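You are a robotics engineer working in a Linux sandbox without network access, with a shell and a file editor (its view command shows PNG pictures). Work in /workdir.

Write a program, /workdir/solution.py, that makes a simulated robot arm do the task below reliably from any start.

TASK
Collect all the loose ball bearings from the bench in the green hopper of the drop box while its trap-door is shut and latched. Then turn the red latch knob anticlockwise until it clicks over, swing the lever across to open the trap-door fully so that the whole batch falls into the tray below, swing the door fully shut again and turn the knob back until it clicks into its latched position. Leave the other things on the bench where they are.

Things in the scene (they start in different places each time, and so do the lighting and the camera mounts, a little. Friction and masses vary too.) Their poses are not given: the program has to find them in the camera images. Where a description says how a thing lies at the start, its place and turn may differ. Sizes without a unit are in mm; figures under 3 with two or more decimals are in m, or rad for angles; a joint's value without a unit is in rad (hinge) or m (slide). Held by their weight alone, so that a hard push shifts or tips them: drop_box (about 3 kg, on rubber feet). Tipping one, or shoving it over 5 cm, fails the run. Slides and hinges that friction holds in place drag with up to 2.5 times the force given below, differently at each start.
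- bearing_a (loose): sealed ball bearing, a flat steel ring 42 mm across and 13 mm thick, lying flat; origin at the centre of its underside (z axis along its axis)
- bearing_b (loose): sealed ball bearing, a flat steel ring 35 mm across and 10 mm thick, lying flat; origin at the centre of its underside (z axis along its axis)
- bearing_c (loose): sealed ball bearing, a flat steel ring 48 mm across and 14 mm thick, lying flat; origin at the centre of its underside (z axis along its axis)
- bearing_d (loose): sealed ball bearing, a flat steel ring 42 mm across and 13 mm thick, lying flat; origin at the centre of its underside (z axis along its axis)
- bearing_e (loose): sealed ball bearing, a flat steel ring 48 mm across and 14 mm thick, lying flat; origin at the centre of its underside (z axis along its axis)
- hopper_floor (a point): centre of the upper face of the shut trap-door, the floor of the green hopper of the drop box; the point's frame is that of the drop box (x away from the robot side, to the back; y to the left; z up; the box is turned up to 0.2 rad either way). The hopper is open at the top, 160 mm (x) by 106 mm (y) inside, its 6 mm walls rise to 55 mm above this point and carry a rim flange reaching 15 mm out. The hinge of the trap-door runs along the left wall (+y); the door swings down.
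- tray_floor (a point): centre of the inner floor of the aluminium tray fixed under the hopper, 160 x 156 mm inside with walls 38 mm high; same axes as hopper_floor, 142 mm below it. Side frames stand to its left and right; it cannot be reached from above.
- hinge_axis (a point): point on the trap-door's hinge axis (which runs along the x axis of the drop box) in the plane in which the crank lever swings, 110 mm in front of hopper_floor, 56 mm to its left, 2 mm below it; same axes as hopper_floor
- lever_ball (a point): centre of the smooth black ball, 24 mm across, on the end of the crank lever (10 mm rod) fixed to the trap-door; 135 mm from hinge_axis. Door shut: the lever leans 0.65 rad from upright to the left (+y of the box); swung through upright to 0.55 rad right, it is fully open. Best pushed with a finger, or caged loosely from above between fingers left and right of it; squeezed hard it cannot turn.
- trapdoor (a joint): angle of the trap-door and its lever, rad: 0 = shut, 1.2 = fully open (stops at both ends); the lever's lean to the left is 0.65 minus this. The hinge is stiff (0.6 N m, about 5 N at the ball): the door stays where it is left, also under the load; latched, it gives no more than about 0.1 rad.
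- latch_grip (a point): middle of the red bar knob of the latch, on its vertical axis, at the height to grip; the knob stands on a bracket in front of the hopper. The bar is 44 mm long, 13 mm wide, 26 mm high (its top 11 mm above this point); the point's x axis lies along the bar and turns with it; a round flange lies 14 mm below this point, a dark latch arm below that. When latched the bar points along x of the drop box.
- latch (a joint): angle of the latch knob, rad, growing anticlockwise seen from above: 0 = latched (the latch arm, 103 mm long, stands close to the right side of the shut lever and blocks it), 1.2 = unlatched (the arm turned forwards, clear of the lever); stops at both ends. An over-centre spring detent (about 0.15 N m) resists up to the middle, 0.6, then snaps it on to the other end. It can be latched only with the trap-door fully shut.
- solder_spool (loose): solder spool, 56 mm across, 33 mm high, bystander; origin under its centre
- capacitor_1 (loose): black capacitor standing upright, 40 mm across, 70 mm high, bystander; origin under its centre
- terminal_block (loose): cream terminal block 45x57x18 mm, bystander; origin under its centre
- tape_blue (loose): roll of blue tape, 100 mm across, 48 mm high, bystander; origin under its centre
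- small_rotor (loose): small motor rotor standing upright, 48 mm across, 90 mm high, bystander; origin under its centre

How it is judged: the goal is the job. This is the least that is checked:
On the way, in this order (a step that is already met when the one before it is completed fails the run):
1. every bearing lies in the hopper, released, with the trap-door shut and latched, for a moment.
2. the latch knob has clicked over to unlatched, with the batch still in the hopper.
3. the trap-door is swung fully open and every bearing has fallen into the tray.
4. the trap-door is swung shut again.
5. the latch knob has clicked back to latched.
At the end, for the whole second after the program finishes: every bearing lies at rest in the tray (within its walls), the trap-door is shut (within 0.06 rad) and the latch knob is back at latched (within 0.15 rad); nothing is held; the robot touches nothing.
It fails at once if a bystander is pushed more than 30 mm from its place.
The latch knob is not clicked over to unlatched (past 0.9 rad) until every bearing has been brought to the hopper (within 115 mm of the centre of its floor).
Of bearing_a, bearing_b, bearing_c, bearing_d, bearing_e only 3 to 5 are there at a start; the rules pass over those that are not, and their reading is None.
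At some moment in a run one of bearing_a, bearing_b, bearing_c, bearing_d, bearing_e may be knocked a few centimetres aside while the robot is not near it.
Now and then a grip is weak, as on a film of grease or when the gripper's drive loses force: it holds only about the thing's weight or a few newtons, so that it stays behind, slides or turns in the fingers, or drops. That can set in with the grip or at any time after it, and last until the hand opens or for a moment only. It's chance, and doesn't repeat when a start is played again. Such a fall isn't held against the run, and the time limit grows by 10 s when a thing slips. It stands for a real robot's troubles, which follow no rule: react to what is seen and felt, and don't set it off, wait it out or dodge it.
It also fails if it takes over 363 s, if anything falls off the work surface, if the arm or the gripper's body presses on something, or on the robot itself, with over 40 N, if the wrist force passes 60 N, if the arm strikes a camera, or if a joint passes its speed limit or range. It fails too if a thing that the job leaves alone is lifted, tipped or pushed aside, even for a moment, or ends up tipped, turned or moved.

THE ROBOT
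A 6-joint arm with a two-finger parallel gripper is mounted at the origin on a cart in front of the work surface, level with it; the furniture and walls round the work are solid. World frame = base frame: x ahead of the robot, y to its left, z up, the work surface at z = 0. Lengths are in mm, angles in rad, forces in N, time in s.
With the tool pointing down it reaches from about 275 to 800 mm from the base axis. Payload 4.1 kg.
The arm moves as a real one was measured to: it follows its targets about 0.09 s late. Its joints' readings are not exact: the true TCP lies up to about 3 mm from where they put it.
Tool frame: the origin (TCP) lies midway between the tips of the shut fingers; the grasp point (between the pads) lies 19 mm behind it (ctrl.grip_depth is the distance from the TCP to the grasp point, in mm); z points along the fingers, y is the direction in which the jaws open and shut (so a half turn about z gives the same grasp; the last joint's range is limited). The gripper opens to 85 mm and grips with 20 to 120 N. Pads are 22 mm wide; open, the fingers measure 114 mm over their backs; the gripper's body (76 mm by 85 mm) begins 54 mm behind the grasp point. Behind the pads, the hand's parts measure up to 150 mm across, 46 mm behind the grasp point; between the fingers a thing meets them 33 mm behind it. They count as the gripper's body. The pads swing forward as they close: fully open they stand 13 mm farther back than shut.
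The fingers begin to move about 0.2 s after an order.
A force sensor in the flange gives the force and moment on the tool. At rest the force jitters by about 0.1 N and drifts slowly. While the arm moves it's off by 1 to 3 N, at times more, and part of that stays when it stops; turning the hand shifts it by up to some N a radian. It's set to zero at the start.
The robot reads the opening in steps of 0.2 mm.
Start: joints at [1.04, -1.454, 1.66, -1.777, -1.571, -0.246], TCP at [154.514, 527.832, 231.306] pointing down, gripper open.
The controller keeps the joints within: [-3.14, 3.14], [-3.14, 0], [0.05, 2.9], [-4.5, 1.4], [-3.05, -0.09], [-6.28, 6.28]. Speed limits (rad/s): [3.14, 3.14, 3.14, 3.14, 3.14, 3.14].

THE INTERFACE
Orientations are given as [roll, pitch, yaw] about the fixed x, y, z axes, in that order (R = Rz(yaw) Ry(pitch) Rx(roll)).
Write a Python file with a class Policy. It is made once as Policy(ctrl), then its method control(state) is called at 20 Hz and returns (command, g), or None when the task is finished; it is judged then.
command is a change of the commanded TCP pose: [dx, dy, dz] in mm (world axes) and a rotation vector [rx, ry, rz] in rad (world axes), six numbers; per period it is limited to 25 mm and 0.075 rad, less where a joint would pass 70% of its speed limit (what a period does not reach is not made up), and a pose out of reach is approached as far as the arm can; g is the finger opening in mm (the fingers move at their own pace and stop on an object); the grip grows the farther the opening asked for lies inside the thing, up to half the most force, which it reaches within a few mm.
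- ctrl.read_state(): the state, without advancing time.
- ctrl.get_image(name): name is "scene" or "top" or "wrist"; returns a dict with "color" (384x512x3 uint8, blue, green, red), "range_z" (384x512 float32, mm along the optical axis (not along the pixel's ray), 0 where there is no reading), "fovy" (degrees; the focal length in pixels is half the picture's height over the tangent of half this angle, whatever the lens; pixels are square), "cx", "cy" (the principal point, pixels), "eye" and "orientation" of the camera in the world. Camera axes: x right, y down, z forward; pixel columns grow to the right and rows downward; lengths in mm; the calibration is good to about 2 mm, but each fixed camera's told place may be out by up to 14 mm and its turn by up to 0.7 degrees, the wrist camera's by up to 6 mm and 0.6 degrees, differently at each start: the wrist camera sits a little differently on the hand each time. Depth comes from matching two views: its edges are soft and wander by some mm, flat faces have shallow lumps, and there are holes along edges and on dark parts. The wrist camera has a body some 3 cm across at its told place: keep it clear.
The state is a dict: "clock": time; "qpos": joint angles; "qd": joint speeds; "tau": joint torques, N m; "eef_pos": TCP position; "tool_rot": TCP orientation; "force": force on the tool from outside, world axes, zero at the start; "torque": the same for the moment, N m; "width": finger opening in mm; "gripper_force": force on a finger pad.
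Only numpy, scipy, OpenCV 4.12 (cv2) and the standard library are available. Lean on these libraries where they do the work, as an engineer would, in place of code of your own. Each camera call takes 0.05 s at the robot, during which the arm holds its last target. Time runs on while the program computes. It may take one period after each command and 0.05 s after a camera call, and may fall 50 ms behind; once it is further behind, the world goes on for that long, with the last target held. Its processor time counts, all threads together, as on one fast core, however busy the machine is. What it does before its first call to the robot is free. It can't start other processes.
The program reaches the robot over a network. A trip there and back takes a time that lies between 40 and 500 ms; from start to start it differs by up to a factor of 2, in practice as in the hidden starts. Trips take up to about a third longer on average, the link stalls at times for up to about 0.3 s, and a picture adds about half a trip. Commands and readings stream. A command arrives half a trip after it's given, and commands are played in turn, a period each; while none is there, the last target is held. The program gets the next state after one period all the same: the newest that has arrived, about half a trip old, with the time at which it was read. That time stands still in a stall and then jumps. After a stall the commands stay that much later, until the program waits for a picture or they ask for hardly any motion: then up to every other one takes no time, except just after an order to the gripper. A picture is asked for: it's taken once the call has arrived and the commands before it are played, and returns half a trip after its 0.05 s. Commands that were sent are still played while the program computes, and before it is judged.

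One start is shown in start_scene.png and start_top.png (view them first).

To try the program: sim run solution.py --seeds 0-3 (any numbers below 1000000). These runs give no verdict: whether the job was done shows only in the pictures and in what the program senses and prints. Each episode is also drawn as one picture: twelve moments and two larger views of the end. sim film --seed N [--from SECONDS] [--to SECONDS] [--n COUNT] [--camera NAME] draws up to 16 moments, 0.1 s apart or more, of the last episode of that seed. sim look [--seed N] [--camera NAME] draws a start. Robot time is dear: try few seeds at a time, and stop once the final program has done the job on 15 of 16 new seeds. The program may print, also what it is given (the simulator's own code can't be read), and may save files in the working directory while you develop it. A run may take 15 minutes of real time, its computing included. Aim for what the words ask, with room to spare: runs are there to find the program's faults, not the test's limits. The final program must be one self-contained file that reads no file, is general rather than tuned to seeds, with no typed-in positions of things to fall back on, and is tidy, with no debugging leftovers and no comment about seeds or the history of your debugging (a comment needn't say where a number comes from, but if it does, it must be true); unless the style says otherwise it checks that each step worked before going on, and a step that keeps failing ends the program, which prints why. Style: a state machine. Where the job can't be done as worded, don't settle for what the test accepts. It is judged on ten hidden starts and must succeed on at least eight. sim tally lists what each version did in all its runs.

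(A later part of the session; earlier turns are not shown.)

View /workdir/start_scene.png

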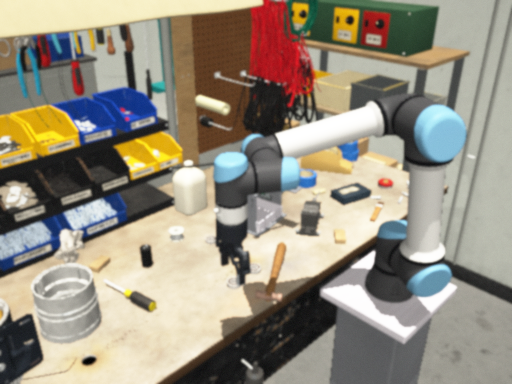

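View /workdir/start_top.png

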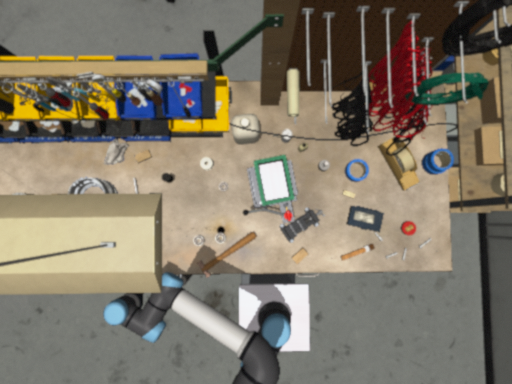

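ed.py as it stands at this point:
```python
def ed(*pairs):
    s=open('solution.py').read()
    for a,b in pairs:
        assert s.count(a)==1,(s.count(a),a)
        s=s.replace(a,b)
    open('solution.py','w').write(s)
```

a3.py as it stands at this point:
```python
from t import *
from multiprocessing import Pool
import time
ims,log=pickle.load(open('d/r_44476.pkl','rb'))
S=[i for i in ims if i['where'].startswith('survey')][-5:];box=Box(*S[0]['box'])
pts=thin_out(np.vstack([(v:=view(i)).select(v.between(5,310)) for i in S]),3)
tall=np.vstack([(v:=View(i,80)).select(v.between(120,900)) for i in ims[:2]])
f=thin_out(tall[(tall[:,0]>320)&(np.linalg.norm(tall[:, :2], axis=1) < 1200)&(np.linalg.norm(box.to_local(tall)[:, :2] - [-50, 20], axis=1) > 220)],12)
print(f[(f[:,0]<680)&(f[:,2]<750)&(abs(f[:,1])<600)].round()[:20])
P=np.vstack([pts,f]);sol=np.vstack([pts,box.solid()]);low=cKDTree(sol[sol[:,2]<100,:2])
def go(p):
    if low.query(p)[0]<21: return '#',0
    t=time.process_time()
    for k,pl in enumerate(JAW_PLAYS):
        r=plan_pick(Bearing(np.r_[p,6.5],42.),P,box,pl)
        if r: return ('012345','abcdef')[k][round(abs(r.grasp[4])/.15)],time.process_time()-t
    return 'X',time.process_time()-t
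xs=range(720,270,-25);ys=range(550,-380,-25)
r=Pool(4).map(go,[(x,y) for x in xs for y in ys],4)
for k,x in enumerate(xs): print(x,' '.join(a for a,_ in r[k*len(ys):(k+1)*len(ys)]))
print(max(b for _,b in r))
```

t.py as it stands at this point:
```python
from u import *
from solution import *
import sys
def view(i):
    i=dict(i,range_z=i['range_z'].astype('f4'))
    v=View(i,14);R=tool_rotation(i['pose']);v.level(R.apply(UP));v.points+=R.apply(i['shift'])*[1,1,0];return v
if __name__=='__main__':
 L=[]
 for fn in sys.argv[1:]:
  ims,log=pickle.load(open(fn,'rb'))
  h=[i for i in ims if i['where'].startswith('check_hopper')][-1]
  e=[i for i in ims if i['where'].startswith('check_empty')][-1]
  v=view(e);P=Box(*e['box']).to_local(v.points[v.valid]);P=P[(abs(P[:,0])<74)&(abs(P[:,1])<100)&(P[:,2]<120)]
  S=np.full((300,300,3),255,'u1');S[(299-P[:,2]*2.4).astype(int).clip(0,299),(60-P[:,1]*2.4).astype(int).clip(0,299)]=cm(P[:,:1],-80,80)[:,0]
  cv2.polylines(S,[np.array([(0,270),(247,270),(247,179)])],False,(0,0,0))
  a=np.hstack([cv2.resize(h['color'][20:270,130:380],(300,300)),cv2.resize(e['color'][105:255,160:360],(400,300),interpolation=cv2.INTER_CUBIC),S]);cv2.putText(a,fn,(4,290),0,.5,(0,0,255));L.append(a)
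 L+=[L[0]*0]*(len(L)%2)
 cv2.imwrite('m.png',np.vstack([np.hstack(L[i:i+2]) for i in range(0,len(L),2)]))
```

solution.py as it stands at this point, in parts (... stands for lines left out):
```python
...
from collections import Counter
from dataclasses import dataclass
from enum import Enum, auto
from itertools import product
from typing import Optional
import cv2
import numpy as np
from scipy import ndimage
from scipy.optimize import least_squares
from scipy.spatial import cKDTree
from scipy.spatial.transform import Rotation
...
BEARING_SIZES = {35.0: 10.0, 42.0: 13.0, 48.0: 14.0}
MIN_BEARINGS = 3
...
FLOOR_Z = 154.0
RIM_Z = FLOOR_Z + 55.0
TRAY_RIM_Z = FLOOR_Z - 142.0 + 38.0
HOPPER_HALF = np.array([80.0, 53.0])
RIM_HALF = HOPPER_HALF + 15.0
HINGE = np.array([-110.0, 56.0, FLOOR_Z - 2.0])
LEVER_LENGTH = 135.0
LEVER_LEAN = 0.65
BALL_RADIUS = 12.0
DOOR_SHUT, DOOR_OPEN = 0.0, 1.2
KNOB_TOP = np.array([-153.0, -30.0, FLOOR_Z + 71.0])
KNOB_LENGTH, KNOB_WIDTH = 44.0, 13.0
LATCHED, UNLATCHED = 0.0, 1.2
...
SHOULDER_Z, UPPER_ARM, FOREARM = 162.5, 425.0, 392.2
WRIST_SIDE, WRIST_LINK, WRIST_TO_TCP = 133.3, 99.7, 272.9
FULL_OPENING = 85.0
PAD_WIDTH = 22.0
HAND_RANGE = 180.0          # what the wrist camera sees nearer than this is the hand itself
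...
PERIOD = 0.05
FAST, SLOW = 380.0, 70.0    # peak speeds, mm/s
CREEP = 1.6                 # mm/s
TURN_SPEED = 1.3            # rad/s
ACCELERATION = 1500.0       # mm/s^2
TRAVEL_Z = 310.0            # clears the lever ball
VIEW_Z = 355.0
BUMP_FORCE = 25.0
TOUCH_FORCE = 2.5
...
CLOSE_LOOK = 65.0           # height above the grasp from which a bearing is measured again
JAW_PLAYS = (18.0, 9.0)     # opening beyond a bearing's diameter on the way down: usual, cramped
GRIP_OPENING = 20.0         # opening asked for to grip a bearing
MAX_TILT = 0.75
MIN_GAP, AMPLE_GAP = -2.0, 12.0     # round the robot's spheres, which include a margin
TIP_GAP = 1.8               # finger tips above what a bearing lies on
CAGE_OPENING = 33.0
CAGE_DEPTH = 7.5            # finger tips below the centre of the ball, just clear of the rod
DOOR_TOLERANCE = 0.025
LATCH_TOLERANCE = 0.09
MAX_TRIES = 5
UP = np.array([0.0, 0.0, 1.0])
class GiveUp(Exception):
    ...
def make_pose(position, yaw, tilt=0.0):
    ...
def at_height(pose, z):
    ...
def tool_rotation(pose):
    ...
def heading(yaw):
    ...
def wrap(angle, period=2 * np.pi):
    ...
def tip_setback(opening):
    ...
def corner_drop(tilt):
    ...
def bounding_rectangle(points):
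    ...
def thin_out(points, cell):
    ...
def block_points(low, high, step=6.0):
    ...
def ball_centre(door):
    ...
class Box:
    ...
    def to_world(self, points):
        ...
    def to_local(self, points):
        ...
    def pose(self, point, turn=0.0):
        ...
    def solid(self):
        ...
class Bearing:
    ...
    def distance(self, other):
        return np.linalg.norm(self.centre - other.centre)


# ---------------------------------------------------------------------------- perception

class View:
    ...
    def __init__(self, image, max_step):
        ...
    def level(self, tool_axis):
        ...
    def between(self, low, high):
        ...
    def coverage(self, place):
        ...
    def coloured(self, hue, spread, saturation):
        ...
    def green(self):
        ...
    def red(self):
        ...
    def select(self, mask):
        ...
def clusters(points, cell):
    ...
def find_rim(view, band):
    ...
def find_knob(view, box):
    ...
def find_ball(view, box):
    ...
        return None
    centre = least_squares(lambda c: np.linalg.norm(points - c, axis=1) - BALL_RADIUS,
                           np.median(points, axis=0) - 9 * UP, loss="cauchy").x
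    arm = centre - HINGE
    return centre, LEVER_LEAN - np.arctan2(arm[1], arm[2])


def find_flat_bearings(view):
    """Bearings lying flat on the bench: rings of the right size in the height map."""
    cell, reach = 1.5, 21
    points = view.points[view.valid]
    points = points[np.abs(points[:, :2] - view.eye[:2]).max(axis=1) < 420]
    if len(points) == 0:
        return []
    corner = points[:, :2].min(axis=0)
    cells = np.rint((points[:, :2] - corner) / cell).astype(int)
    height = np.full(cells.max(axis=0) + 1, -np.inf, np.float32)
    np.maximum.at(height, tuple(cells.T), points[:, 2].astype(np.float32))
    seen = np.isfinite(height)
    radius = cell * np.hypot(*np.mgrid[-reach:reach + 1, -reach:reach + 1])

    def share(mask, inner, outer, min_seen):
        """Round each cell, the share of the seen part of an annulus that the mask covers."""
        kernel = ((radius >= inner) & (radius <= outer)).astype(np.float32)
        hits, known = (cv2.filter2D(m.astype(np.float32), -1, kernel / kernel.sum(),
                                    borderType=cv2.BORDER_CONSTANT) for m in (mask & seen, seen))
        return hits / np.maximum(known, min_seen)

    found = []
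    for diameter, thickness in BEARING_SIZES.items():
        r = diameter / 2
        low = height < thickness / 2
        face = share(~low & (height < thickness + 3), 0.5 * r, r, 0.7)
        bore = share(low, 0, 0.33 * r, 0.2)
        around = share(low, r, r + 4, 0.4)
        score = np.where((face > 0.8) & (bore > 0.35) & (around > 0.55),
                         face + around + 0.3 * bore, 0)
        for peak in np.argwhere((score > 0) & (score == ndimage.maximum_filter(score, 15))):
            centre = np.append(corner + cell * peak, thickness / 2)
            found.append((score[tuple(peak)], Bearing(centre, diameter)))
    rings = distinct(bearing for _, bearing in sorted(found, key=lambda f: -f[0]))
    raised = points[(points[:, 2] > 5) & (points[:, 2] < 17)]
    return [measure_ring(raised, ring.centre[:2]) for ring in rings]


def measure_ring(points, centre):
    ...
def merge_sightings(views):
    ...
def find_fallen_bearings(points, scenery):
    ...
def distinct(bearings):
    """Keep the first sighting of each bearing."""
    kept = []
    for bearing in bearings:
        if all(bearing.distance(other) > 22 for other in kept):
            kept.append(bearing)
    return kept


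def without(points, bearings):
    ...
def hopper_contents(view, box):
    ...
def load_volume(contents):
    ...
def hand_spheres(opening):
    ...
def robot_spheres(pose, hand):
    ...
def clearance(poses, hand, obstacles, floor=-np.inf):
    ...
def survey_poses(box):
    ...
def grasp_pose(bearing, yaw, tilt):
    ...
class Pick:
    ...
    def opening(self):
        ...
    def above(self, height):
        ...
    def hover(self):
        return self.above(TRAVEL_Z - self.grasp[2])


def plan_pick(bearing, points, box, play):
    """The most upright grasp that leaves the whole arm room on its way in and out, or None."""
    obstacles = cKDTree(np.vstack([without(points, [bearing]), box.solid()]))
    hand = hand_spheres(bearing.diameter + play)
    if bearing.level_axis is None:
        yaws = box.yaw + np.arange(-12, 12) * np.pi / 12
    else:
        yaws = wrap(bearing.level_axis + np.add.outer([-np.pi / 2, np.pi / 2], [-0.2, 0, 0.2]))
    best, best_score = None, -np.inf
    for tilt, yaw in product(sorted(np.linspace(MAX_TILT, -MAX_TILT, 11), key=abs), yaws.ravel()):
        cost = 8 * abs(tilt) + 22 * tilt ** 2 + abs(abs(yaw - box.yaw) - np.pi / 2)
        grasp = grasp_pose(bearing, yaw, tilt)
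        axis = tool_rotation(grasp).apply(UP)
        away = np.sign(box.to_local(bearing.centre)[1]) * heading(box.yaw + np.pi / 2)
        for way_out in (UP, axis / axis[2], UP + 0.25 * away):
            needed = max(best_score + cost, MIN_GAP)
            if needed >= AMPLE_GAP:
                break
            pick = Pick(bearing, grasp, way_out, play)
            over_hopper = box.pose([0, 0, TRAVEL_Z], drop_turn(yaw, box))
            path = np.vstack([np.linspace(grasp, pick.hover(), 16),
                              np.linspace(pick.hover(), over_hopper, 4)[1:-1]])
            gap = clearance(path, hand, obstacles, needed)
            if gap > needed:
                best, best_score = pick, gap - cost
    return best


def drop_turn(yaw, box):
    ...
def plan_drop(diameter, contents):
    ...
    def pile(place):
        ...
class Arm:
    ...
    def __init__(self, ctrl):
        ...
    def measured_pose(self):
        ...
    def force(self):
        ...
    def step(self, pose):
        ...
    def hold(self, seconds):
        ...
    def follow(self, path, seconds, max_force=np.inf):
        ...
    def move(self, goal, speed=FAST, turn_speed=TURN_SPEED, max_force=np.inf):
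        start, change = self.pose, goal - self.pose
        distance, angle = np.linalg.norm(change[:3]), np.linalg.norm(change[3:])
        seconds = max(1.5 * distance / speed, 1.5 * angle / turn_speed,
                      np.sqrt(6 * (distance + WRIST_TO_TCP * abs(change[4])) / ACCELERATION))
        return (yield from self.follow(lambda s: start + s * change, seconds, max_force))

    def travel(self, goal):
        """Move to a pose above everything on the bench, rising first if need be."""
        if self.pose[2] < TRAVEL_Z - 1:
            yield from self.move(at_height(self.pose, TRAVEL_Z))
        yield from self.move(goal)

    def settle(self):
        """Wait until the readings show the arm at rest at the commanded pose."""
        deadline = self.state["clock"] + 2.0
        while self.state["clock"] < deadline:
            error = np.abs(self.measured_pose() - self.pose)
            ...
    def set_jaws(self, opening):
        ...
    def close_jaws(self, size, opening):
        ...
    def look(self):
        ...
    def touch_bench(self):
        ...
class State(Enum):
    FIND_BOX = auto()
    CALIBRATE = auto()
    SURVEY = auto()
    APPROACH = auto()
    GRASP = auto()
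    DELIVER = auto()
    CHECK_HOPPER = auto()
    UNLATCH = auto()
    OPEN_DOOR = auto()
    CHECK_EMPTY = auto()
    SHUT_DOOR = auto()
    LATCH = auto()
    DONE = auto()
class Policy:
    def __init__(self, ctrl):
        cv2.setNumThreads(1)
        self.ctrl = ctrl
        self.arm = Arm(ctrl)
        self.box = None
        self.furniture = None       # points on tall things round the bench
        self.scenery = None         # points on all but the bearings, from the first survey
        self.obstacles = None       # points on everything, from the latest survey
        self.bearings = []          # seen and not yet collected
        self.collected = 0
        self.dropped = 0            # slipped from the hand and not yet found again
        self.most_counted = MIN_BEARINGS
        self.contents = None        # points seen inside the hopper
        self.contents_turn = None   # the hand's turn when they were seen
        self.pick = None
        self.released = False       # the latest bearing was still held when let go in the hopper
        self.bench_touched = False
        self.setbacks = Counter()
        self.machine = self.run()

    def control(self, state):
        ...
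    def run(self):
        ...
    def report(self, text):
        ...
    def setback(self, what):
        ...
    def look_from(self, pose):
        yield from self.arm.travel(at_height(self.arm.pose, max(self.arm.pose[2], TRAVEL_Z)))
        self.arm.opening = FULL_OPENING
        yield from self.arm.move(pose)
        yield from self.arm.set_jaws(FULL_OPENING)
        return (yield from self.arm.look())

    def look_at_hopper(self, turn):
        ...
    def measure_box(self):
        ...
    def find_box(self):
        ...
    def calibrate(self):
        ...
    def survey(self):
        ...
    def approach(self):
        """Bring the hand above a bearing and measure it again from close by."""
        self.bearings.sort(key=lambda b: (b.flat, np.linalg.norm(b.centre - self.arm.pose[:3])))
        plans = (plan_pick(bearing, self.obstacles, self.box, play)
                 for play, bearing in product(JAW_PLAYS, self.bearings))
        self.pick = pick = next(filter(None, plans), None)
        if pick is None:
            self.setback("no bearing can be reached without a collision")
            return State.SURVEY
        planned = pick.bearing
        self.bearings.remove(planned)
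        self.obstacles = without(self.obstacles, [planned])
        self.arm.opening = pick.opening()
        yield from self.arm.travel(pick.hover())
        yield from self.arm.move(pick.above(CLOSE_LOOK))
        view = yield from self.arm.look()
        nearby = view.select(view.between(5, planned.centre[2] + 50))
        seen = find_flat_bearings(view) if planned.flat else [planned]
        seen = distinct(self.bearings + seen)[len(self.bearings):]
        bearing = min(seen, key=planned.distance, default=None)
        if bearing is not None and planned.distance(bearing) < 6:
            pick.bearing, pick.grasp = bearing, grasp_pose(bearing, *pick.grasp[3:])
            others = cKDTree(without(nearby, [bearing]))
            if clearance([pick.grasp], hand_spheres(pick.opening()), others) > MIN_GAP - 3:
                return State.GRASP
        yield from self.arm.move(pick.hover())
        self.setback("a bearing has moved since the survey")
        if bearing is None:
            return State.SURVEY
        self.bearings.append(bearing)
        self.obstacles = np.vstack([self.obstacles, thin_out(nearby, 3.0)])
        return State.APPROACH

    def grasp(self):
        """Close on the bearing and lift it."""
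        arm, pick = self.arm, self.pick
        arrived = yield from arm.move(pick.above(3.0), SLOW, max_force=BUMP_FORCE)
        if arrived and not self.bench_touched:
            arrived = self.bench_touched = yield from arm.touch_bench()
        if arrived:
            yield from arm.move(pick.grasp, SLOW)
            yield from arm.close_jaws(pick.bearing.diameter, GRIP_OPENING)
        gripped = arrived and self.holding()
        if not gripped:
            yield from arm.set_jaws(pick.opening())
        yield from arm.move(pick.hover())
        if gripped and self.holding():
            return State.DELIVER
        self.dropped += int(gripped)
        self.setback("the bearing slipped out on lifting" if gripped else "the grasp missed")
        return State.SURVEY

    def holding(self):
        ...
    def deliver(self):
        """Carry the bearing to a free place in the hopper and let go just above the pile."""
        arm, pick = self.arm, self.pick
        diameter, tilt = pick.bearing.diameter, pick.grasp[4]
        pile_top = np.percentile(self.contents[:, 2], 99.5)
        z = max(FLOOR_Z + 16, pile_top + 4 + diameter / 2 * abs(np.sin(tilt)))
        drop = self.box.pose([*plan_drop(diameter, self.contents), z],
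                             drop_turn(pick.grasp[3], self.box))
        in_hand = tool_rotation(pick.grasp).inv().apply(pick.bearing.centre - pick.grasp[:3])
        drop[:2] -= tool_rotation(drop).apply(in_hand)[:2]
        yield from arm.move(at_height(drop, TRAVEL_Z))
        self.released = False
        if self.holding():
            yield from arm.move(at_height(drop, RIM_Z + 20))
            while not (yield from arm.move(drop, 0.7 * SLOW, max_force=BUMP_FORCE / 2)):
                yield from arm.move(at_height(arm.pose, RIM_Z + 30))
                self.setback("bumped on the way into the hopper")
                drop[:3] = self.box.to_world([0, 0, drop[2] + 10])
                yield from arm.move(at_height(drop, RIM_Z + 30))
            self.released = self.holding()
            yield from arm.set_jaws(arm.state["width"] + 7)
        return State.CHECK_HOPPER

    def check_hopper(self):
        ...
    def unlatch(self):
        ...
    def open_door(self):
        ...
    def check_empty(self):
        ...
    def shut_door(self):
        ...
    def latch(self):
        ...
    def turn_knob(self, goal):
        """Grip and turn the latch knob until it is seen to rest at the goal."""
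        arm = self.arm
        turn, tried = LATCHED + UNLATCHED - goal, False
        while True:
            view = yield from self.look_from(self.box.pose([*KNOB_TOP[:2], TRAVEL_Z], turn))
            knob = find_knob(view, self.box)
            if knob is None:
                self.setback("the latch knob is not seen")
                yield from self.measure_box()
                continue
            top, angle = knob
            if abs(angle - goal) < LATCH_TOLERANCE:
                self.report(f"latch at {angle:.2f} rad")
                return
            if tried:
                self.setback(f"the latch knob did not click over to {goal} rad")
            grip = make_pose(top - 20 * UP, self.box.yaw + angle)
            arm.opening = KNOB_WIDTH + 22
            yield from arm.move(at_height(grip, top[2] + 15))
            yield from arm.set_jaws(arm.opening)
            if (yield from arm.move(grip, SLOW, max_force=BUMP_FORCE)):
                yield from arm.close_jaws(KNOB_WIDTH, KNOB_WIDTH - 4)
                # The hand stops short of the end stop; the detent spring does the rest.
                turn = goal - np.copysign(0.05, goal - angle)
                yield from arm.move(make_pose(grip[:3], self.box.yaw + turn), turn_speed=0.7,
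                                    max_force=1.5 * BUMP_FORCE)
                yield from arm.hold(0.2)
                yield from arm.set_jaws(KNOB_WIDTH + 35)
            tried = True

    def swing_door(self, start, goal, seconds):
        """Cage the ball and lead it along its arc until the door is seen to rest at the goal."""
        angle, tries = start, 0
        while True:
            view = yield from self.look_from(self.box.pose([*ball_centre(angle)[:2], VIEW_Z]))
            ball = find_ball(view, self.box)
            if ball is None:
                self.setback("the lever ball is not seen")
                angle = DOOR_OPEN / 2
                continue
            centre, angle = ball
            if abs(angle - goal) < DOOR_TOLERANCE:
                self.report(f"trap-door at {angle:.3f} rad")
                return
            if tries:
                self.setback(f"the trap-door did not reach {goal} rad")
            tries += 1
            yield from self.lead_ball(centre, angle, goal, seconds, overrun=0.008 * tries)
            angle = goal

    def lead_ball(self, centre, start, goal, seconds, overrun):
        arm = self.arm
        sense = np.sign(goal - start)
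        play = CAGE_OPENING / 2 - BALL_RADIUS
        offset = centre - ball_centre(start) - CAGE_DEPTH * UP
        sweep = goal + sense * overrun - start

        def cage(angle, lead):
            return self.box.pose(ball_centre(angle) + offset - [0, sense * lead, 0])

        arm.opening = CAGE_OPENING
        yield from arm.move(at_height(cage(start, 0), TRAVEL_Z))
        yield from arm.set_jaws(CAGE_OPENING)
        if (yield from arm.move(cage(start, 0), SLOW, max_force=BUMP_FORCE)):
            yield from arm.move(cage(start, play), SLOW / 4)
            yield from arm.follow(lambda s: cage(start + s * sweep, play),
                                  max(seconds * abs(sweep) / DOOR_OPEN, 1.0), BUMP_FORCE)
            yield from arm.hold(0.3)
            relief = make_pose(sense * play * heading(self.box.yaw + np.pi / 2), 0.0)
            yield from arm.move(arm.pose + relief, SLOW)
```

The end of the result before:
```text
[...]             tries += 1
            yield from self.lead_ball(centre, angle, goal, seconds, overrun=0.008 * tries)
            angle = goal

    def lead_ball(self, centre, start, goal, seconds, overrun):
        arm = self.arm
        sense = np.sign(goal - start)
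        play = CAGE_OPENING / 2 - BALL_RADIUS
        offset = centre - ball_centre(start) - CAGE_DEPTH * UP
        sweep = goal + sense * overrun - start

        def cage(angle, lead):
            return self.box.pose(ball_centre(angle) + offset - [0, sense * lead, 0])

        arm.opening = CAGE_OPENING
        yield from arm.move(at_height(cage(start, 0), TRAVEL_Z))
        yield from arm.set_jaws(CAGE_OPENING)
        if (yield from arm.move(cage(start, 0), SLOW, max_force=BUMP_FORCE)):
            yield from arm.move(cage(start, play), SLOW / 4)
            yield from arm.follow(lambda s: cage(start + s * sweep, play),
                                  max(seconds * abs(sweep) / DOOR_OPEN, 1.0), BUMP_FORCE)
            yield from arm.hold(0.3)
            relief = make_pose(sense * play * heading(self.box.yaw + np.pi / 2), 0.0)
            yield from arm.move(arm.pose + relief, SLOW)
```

```bash
cd /workdir; python3 - <<'E'
from ed import ed
ed(('seen = distinct(self.bearings + seen)[len(self.bearings):]','seen = [b for b in seen if not b.among(self.bearings)]'),
('if all(bearing.distance(other) > 22 for other in kept):','if not bearing.among(kept):'),
('''        return np.linalg.norm(self.centre - other.centre)
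''','''        return np.linalg.norm(self.centre - other.centre)

    def among(self, others):
        return any(self.distance(other) < 22 for other in others)
'''),
('FLOOR_Z + 16','FLOOR_Z + 20'),
('''            if abs(angle - goal) < DOOR_TOLERANCE:''','''            if abs(np.clip(angle, DOOR_SHUT, DOOR_OPEN) - goal) < DOOR_TOLERANCE:'''),
('''    def travel(self, goal):
        """Move to a pose above everything on the bench, rising first if need be."""
        if self.pose[2] < TRAVEL_Z - 1:
            yield from self.move(at_height(self.pose, TRAVEL_Z))
        yield from self.move(goal)
''','''    def rise(self):
        """Go straight up until the hand is above everything on the bench."""
        if self.pose[2] < TRAVEL_Z - 1:
            yield from self.move(at_height(self.pose, TRAVEL_Z))
'''),
('self.arm.travel(at_height(self.arm.pose, max(self.arm.pose[2], TRAVEL_Z)))','self.arm.rise()'),
('self.arm.travel(pick.hover())','self.arm.move(pick.hover())'),
('''overrun):
        arm = self.arm''','''overrun):
        """One sweep of the caged ball from the door angle start to a little beyond goal."""
        arm = self.arm'''),
('''    gripped = arrived and''','''    gripped = arrived and'''))
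E
time sim run solution.py --seeds 100-103 | tee b1.txt
```

```text
seed 100: ran (172.17 s, 10.26 s of it while the program computed)
  peaks (forces smoothed over 0.04 s; joint_speed as a share of its limit): {'wrist_N': 11.4, 'joint_speed': 0.43}
  printed:
    [ 11.4 s] box at [644.  64.], turned -0.18; camera offset [5.2 1.3]
    [ 22.9 s] 0 in the hopper; still loose: 42 mm at [ 639. -140.    6.], 35 mm at [650. 296.   5.], 42 mm at [508. 347.   6.], 48 mm at [470. 441.   7.]
    [ 40.8 s] bearing 1 is in the hopper (load +11 cm^3)
    [ 49.7 s] a bearing has moved since the survey
    [ 62.4 s] 1 in the hopper; still loose: 35 mm at [650. 295.   5.], 42 mm at [ 639. -140.    6.], 48 mm at [470. 441.   7.]
    [ 78.1 s] bearing 2 is in the hopper (load +15 cm^3)
    [ 87.0 s] a bearing has moved since the survey
    [ 99.8 s] 2 in the hopper; still loose: 42 mm at [ 639. -140.    6.], 35 mm at [651. 296.   5.]
    [107.8 s] a bearing has moved since the survey
    [120.5 s] 2 in the hopper; still loose: 42 mm at [ 639. -139.    6.], 35 mm at [649. 296.   5.]
    [128.4 s] a bearing has moved since the survey
    [141.3 s] 2 in the hopper; still loose: 35 mm at [650. 295.   5.], 42 mm at [ 639. -140.    6.]
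    [149.3 s] a bearing has moved since the survey
    [162.1 s] 2 in the hopper; still loose: 42 mm at [ 640. -140.    6.], 35 mm at [650. 295.   5.]
    [170.2 s] a bearing has moved since the survey
    [170.2 s] giving up in APPROACH: a bearing has moved since the survey (5 times)
seed 101: ran (167.7 s, 2.97 s of it while the program computed)
  peaks (forces smoothed over 0.04 s; joint_speed as a share of its limit): {'wrist_N': 19.25, 'joint_speed': 0.55}
  printed:
    [ 11.9 s] box at [615. -23.], turned 0.05; camera offset [3.5 0.1]
    [ 23.4 s] 0 in the hopper; still loose: 42 mm at [ 563. -329.    6.], 35 mm at [444. 467.   5.], 48 mm at [611. 253.   7.], 42 mm at [528. 331.   6.], 48 mm at [418. 234.   7.]
    [ 41.8 s] bearing 1 is in the hopper (load +11 cm^3)
    [ 55.2 s] bearing 2 is in the hopper (load +17 cm^3)
    [ 68.8 s] bearing 3 is in the hopper (load +17 cm^3)
    [ 82.4 s] bearing 4 is in the hopper (load +11 cm^3)
    [ 87.2 s] a bearing has moved since the survey
    [100.7 s] bearing 5 is in the hopper (load +18 cm^3)
    [112.3 s] 5 in the hopper; still loose: none
    [124.0 s] latch at 1.19 rad
    [140.8 s] trap-door at 1.199 rad
    [143.4 s] the hopper is empty, with nothing stuck above the tray
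    [155.8 s] trap-door at -0.005 rad
    [166.3 s] latch at -0.02 rad
    [166.3 s] done: 5 bearings dumped, door shut and latched
seed 102: ran (146.37 s, 2.6 s of it while the program computed)
  peaks (forces smoothed over 0.04 s; joint_speed as a share of its limit): {'wrist_N': 20.73, 'joint_speed': 0.54}
  printed:
    [ 12.5 s] box at [578.   7.], turned -0.06; camera offset [-0.7  1.9]
    [ 25.3 s] 0 in the hopper; still loose: 48 mm at [479. 388.   7.], 48 mm at [345. 292.   7.], 42 mm at [641. 245.   6.]
    [ 44.9 s] bearing 1 is in the hopper (load +17 cm^3)
    [ 59.9 s] bearing 2 is in the hopper (load +10 cm^3)
    [ 74.5 s] bearing 3 is in the hopper (load +30 cm^3)
    [ 87.3 s] 3 in the hopper; still loose: none
    [ 99.8 s] latch at 1.20 rad
    [117.5 s] trap-door at 1.203 rad
    [120.2 s] the hopper is empty, with nothing stuck above the tray
    [133.4 s] trap-door at -0.007 rad
    [144.9 s] latch at -0.01 rad
    [144.9 s] done: 3 bearings dumped, door shut and latched
seed 103: ran (170.57 s, 2.92 s of it while the program computed)
  peaks (forces smoothed over 0.04 s; joint_speed as a share of its limit): {'wrist_N': 17.47, 'joint_speed': 0.53}
  printed:
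    [ 11.6 s] box at [605.   3.], turned 0.15; camera offset [ 3.  -1.8]
    [ 23.3 s] 0 in the hopper; still loose: 48 mm at [ 544. -269.    7.], 48 mm at [490. 411.   7.], 42 mm at [444. 495.   6.], 42 mm at [473. 177.   6.], 35 mm at [590. 334.   5.]
    [ 41.3 s] bearing 1 is in the hopper (load +5 cm^3)
    [ 57.7 s] bearing 2 is in the hopper (load +10 cm^3)
    [ 74.0 s] bearing 3 is in the hopper (load +16 cm^3)
    [ 88.4 s] bearing 4 is in the hopper (load +15 cm^3)
    [103.5 s] bearing 5 is in the hopper (load +26 cm^3)
    [115.0 s] 5 in the hopper; still loose: none
    [126.7 s] latch at 1.22 rad
    [143.5 s] trap-door at 1.208 rad
    [146.0 s] the hopper is empty, with nothing stuck above the tray
    [158.6 s] trap-door at -0.015 rad
    [169.2 s] latch at 0.01 rad
    [169.2 s] done: 5 bearings dumped, door shut and latched
seed 100 drawn, picture: /workdir/pics/film_16_100.png
seed 101 drawn, picture: /workdir/pics/film_16_101.png
seed 102 drawn, picture: /workdir/pics/film_16_102.png
seed 103 drawn, picture: /workdir/pics/film_16_103.png
4 run

real	8m7.835s
user	0m0.065s
sys	0m0.023s
```

```bash
cd /workdir; f=$(sim film --seed 100 --from 45.5 --to 48.5 --n 4 --camera wrist | awk '{print $2}'); cp $f m.png
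```

View /workdir/m.png

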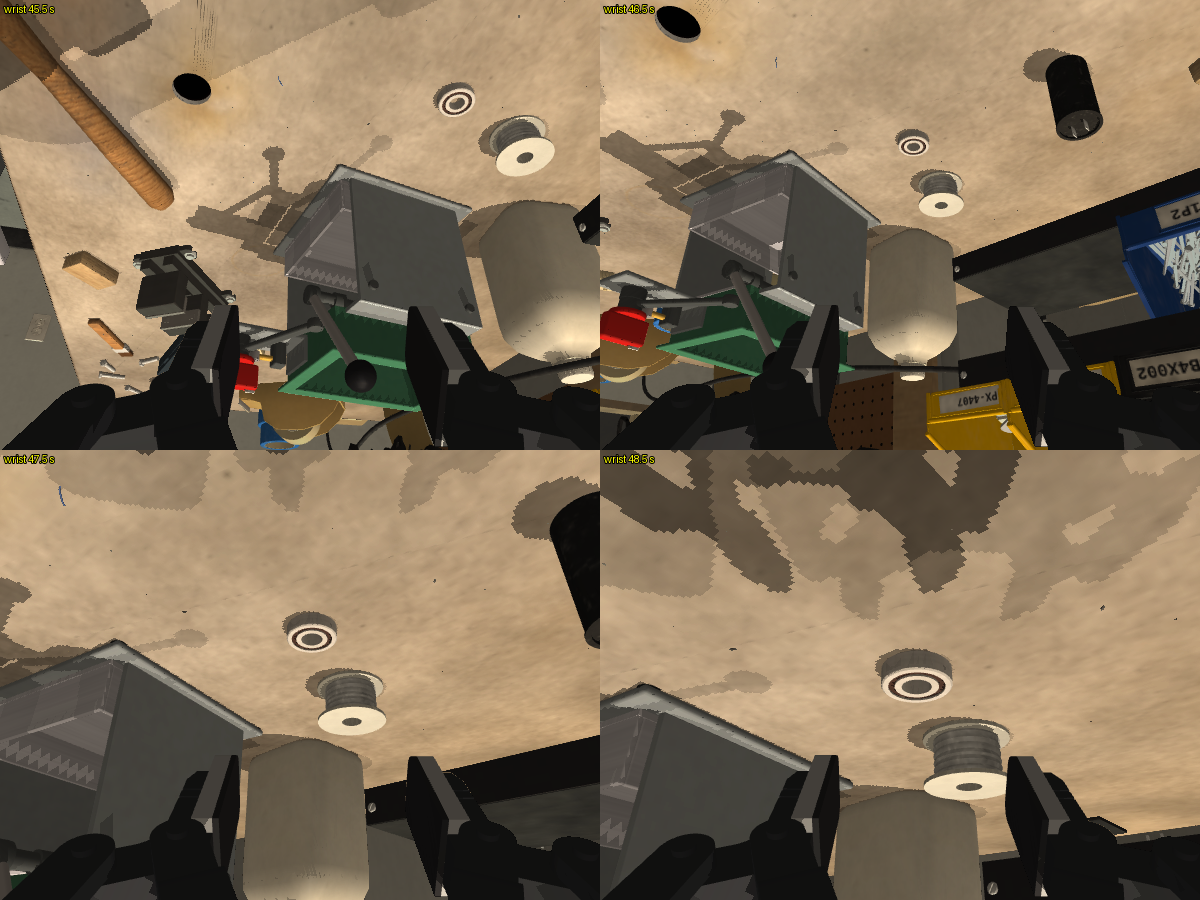

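```bash
cd /workdir; python3 - <<'E'
from ed import ed
ed(('''        return self.above(TRAVEL_Z - self.grasp[2])
''','''        return make_pose(self.above(TRAVEL_Z - self.grasp[2])[:3], self.grasp[3])
'''),
('''np.linspace(grasp, pick.hover(), 16),
''','''np.linspace(grasp, pick.above(CLOSE_LOOK), 4, endpoint=False),
                              np.linspace(pick.above(CLOSE_LOOK), pick.hover(), 14),
'''),
('''        yield from arm.move(pick.hover())
        if gripped''','''        yield from arm.move(pick.above(CLOSE_LOOK))
        yield from arm.move(pick.hover())
        if gripped'''),
('def find_flat_bearings(view):\n    """Bearings lying flat on the bench: rings of the right size in the height map."""',
 '''def find_flat_bearings(view, slanted=False):
    """Bearings lying flat on the bench: rings of the right size in the height map.

    A slanted view cannot see down the bore, so there a disc is enough.
    """'''),
('(bore > 0.35) &','(slanted | (bore > 0.35)) &'),
('find_flat_bearings(view) if planned.flat','find_flat_bearings(view, slanted=True) if planned.flat'),
('''        bearing = min(seen, key=planned.distance, default=None)
''','''        bearing = min(seen, key=planned.distance, default=None)
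        if bearing is None and self.unseen is not None and planned.distance(self.unseen) < 4:
            bearing = planned       # hidden from here, but two surveys agree on its place
'''),
('''        if bearing is None:
            return State.SURVEY''','''        if bearing is None:
            self.unseen = planned
            return State.SURVEY'''),
('''        self.pick = None
''','''        self.pick = None
        self.unseen = None          # the last surveyed bearing that a close look did not find
'''))
E
OMP_NUM_THREADS=1 python3 a3.py; cat > a5.py <<'E'
from t import *
import glob
for fn in glob.glob('d/r_*.pkl'):
  for i in pickle.load(open(fn,'rb'))[0]:
    if i['where'].startswith('approach'):
      v=view(i);f=lambda B:[(b.centre[:2].round(1).tolist(),b.diameter) for b in B]
      a,b=f(find_flat_bearings(v)),f(find_flat_bearings(v,True))
      if a!=b or abs(i['pose'][4])>.4: print(fn,i['pose'][4].round(2),a,b)
    if i['where'].startswith('survey') and i['st']['clock']<25:
      v=view(i);a,b=find_flat_bearings(v),find_flat_bearings(v,True)
      if len(a)!=len(b): print('extra disc',[x.centre for x in b if not x.among(a)])
print(plan_pick(Bearing(np.array([650,296,5.]),35.),block_points([700,240,0],[750,290,33]),Box(np.array([644,64,0.]),-.18),18))
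E
python3 a5.py
```

```text
[]
720 3 3 2 2 2 3 1 1 1 1 # # # # 1 3 X X X # # # # # 2 0 0 0 0 0 2 # # # 3 # # #
695 3 2 X X 1 1 1 1 0 1 # # # # 2 # # # # # # # # # 2 0 0 0 0 1 # # # # X # # X
670 2 X X X 2 1 0 0 0 1 1 1 # 1 # # # # # # # # # # 2 1 0 0 0 0 2 # # 1 0 # # #
645 5 X # # # 1 1 1 1 1 1 1 1 1 2 # # # # # # # # # 3 1 0 0 0 0 0 1 1 0 0 # # #
620 4 4 # # # 2 1 1 1 1 1 1 1 2 2 # # # # # # # # # # 1 0 0 0 0 0 0 0 0 2 1 # #
595 2 2 # # 3 0 1 1 1 1 1 1 2 2 3 # # # # # # # # # # 2 1 0 0 0 0 0 0 0 0 # # #
570 1 1 1 1 1 1 1 2 2 2 2 2 2 2 4 # # # # # # # # # # 2 1 0 0 0 0 0 0 0 0 # # #
545 0 0 0 0 0 1 1 2 2 2 2 2 3 3 3 # # # # # # # # # # 2 1 0 0 0 0 0 0 0 0 0 0 0
520 0 0 0 0 0 1 1 2 3 2 2 2 2 2 3 # # # # # # # # # # 1 0 0 # 1 # 1 0 0 0 0 # #
495 0 0 0 0 0 1 2 2 2 2 1 1 1 2 2 3 # # # # # # X X 1 0 1 # # # # # 2 0 0 0 # #
470 0 0 0 0 0 1 2 2 2 1 1 0 1 1 2 3 3 3 3 3 4 4 X 5 X 1 # # # # # # 3 1 0 1 # #
445 0 0 0 0 0 1 1 1 1 1 0 0 1 1 2 2 2 2 2 2 3 4 4 X # # # # # # # # 2 1 0 # # #
420 0 0 0 0 0 0 1 1 0 0 0 0 0 1 1 1 1 1 1 1 2 3 4 # # # # # # # # # 1 0 0 # # #
395 0 0 0 0 0 0 0 0 0 0 0 0 0 0 0 0 0 # # # 1 2 2 # # # # # # # # 0 0 0 0 0 0 #
370 0 0 0 0 0 0 0 0 0 0 0 0 0 0 0 1 # # # # 0 1 1 2 # # # # 3 1 0 0 0 0 0 0 0 0
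345 0 0 0 0 0 0 0 0 0 0 0 0 0 0 # # # # # 1 0 0 0 1 # # # 1 1 1 0 0 0 0 0 0 0 0
320 0 0 0 0 0 0 0 0 0 0 0 0 1 # # # # # 0 0 0 0 0 0 0 # 1 # # 0 0 0 0 0 0 0 0 #
295 0 0 0 0 0 0 0 0 0 0 1 1 # # # # 0 0 0 0 0 1 1 1 0 # # # # # 0 0 0 0 # # # #
1.8580358429999997
extra disc [array([ 316.277, -446.916,    6.5  ])]
extra disc [array([ 317.615, -445.823,    6.5  ])]
d/r_44407.pkl 0.45 [([622.2, 255.6], 48.0)] [([622.2, 255.6], 48.0)]
extra disc [array([ 315.069, -443.487,    6.5  ])]
d/r_44476.pkl 0.15 [([601.1, 390.9], 35.0), ([633.1, 275.4], 48.0)] [([601.1, 390.9], 35.0), ([633.1, 275.4], 48.0), ([464.7, 324.9], 48.0)]
d/r_44476.pkl 0.15 [([602.8, 314.6], 48.0)] [([473.8, 318.6], 42.0), ([602.8, 314.6], 48.0)]
extra disc [array([ 315.188, -445.672,    7.   ])]
extra disc [array([ 314.438, -442.495,    6.5  ])]
d/r_43804.pkl 0.3 [([510.6, 265.5], 42.0)] [([510.6, 265.5], 42.0), ([641.1, 217.9], 35.0)]
d/r_42552.pkl 0.45 [([638.2, 214.8], 35.0)] [([638.2, 214.8], 35.0)]
extra disc [array([ 316.986, -445.017,    6.5  ])]
d/r_44859.pkl 0.45 [([603.2, 276.3], 42.0)] [([603.2, 276.3], 42.0)]
Pick(bearing=Bearing(centre=array([650., 296.,   5.]), diameter=35.0, flat=True, level_axis=None), grasp=array([647.323, 295.781,   4.01 ,   0.082,   0.3  ]), way_out=array([0., 0., 1.]), play=18)
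```

```bash
cd /workdir; python3 - <<'E'
from ed import ed
ed(('view, slanted=False','view, expected=None'),
('A slanted view cannot see down the bore, so there a disc is enough.','A slanted view cannot see down the bore, so where a bearing is expected a disc is enough.'),
('(slanted | (bore > 0.35)) &','(bore > 0.35) &'),
('''        around = share(''','''        if expected is not None:
            row, col = np.rint((expected.centre[:2] - corner) / cell)
            cv2.circle(bore, (int(col), int(row)), 4, 1.0, cv2.FILLED)
        around = share('''),
('find_flat_bearings(view, slanted=True)','find_flat_bearings(view, expected=planned)'))
E
cat > a5.py <<'E'
from t import *
for i in pickle.load(open('d/r_44476.pkl','rb'))[0]:
    if i['where'].startswith('approach'):
      v=view(i);f=lambda B:[(b.centre[:2].round(1).tolist(),b.diameter) for b in B]
      print(f(find_flat_bearings(v)),f(find_flat_bearings(v,Bearing(np.array([465,322,7.]),48))))
E
python3 a5.py && time sim run solution.py --seeds 100,104,105,106 | tee b2.txt
```

```text
[([601.1, 390.9], 35.0), ([633.1, 275.4], 48.0)] [([601.1, 390.9], 35.0), ([466.2, 326.4], 42.0), ([633.1, 275.4], 48.0)]
[([645.2, -135.7], 42.0)] [([645.2, -135.7], 42.0)]
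[([602.7, 314.0], 48.0)] [([602.7, 314.0], 48.0)]
[([602.8, 314.6], 48.0)] [([472.3, 319.3], 42.0), ([602.8, 314.6], 48.0)]
[([466.4, 317.5], 48.0)] [([466.4, 317.5], 48.0)]
[([464.9, 317.6], 48.0)] [([464.9, 317.6], 48.0)]
[([324.5, 375.8], 42.0)] [([324.5, 375.8], 42.0)]
seed 100: ran (153.3 s, 2.76 s of it while the program computed)
  peaks (forces smoothed over 0.04 s; joint_speed as a share of its limit): {'wrist_N': 17.46, 'joint_speed': 0.53}
  printed:
    [ 11.4 s] box at [644.  64.], turned -0.18; camera offset [5.2 1.3]
    [ 22.9 s] 0 in the hopper; still loose: 42 mm at [ 639. -140.    6.], 35 mm at [650. 296.   5.], 42 mm at [508. 347.   6.], 48 mm at [470. 441.   7.]
    [ 41.0 s] bearing 1 is in the hopper (load +11 cm^3)
    [ 56.6 s] bearing 2 is in the hopper (load +7 cm^3)
    [ 72.5 s] bearing 3 is in the hopper (load +10 cm^3)
    [ 87.1 s] bearing 4 is in the hopper (load +18 cm^3)
    [ 98.6 s] 4 in the hopper; still loose: none
    [109.9 s] latch at 1.20 rad
    [126.5 s] trap-door at 1.209 rad
    [129.0 s] the hopper is empty, with nothing stuck above the tray
    [141.4 s] trap-door at 0.003 rad
    [151.9 s] latch at 0.00 rad
    [151.9 s] done: 4 bearings dumped, door shut and latched
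seed 104: ran (157.96 s, 3.05 s of it while the program computed)
  peaks (forces smoothed over 0.04 s; joint_speed as a share of its limit): {'wrist_N': 17.61, 'joint_speed': 0.49}
  printed:
    [ 11.2 s] box at [616.  99.], turned -0.14; camera offset [4.3 2.5]
    [ 22.6 s] 0 in the hopper; still loose: 42 mm at [ 643. -140.    6.], 35 mm at [490. 269.   5.], 42 mm at [478. 384.   6.], 48 mm at [560. 434.   7.]
    [ 41.6 s] bearing 1 is in the hopper (load +17 cm^3)
    [ 58.4 s] bearing 2 is in the hopper (load +4 cm^3)
    [ 65.0 s] a bearing has moved since the survey
    [ 78.2 s] bearing 3 is in the hopper (load +10 cm^3)
    [ 91.7 s] bearing 4 is in the hopper (load +11 cm^3)
    [103.1 s] 4 in the hopper; still loose: none
    [114.4 s] latch at 1.20 rad
    [131.1 s] trap-door at 1.211 rad
    [133.6 s] the hopper is empty, with nothing stuck above the tray
    [146.1 s] trap-door at -0.012 rad
    [156.6 s] latch at -0.03 rad
    [156.6 s] done: 4 bearings dumped, door shut and latched
seed 105: ran (160.31 s, 3.0 s of it while the program computed)
  peaks (forces smoothed over 0.04 s; joint_speed as a share of its limit): {'wrist_N': 19.09, 'joint_speed': 0.52}
  printed:
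    [ 11.9 s] box at [578. 132.], turned 0.02; camera offset [ 0.1 -4.9]
    [ 24.4 s] 0 in the hopper; still loose: 35 mm at [ 505. -276.    5.], 42 mm at [348. 334.   6.], 48 mm at [553. 382.   7.], 48 mm at [370. 232.   7.]
    [ 43.1 s] bearing 1 is in the hopper (load +17 cm^3)
    [ 56.8 s] bearing 2 is in the hopper (load +15 cm^3)
    [ 71.2 s] bearing 3 is in the hopper (load +11 cm^3)
    [ 75.9 s] a bearing has moved since the survey
    [ 90.1 s] bearing 4 is in the hopper (load +5 cm^3)
    [102.6 s] 4 in the hopper; still loose: none
    [114.8 s] latch at 1.22 rad
    [132.0 s] trap-door at 1.203 rad
    [134.7 s] the hopper is empty, with nothing stuck above the tray
    [147.6 s] trap-door at -0.009 rad
    [158.9 s] latch at 0.01 rad
    [158.9 s] done: 4 bearings dumped, door shut and latched
seed 106: ran (169.69 s, 3.32 s of it while the program computed)
  peaks (forces smoothed over 0.04 s; joint_speed as a share of its limit): {'wrist_N': 18.23, 'joint_speed': 0.52}
  printed:
    [ 11.7 s] box at [638.  51.], turned -0.01; camera offset [ 0.7 -1.3]
    [ 23.2 s] 0 in the hopper; still loose: 48 mm at [627. 215.   7.], 42 mm at [ 623. -117.    6.], 35 mm at [376. 189.   5.], 42 mm at [438. 370.   6.], 48 mm at [547. 379.   7.]
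    [ 42.3 s] bearing 1 is in the hopper (load +18 cm^3)
    [ 58.0 s] bearing 2 is in the hopper (load +9 cm^3)
    [ 71.7 s] bearing 3 is in the hopper (load +16 cm^3)
    [ 75.7 s] a bearing has moved since the survey
    [ 89.2 s] bearing 4 is in the hopper (load +5 cm^3)
    [103.3 s] bearing 5 is in the hopper (load +28 cm^3)
    [114.7 s] 5 in the hopper; still loose: none
    [126.2 s] latch at 1.20 rad
    [142.9 s] trap-door at 1.205 rad
    [145.3 s] the hopper is empty, with nothing stuck above the tray
    [157.9 s] trap-door at -0.012 rad
    [168.3 s] latch at -0.01 rad
    [168.3 s] done: 5 bearings dumped, door shut and latched
seed 100 drawn, picture: /workdir/pics/film_20_100.png
seed 104 drawn, picture: /workdir/pics/film_20_104.png
seed 105 drawn, picture: /workdir/pics/film_20_105.png
seed 106 drawn, picture: /workdir/pics/film_20_106.png
4 run

real	8m44.300s
user	0m0.062s
sys	0m0.004s
```

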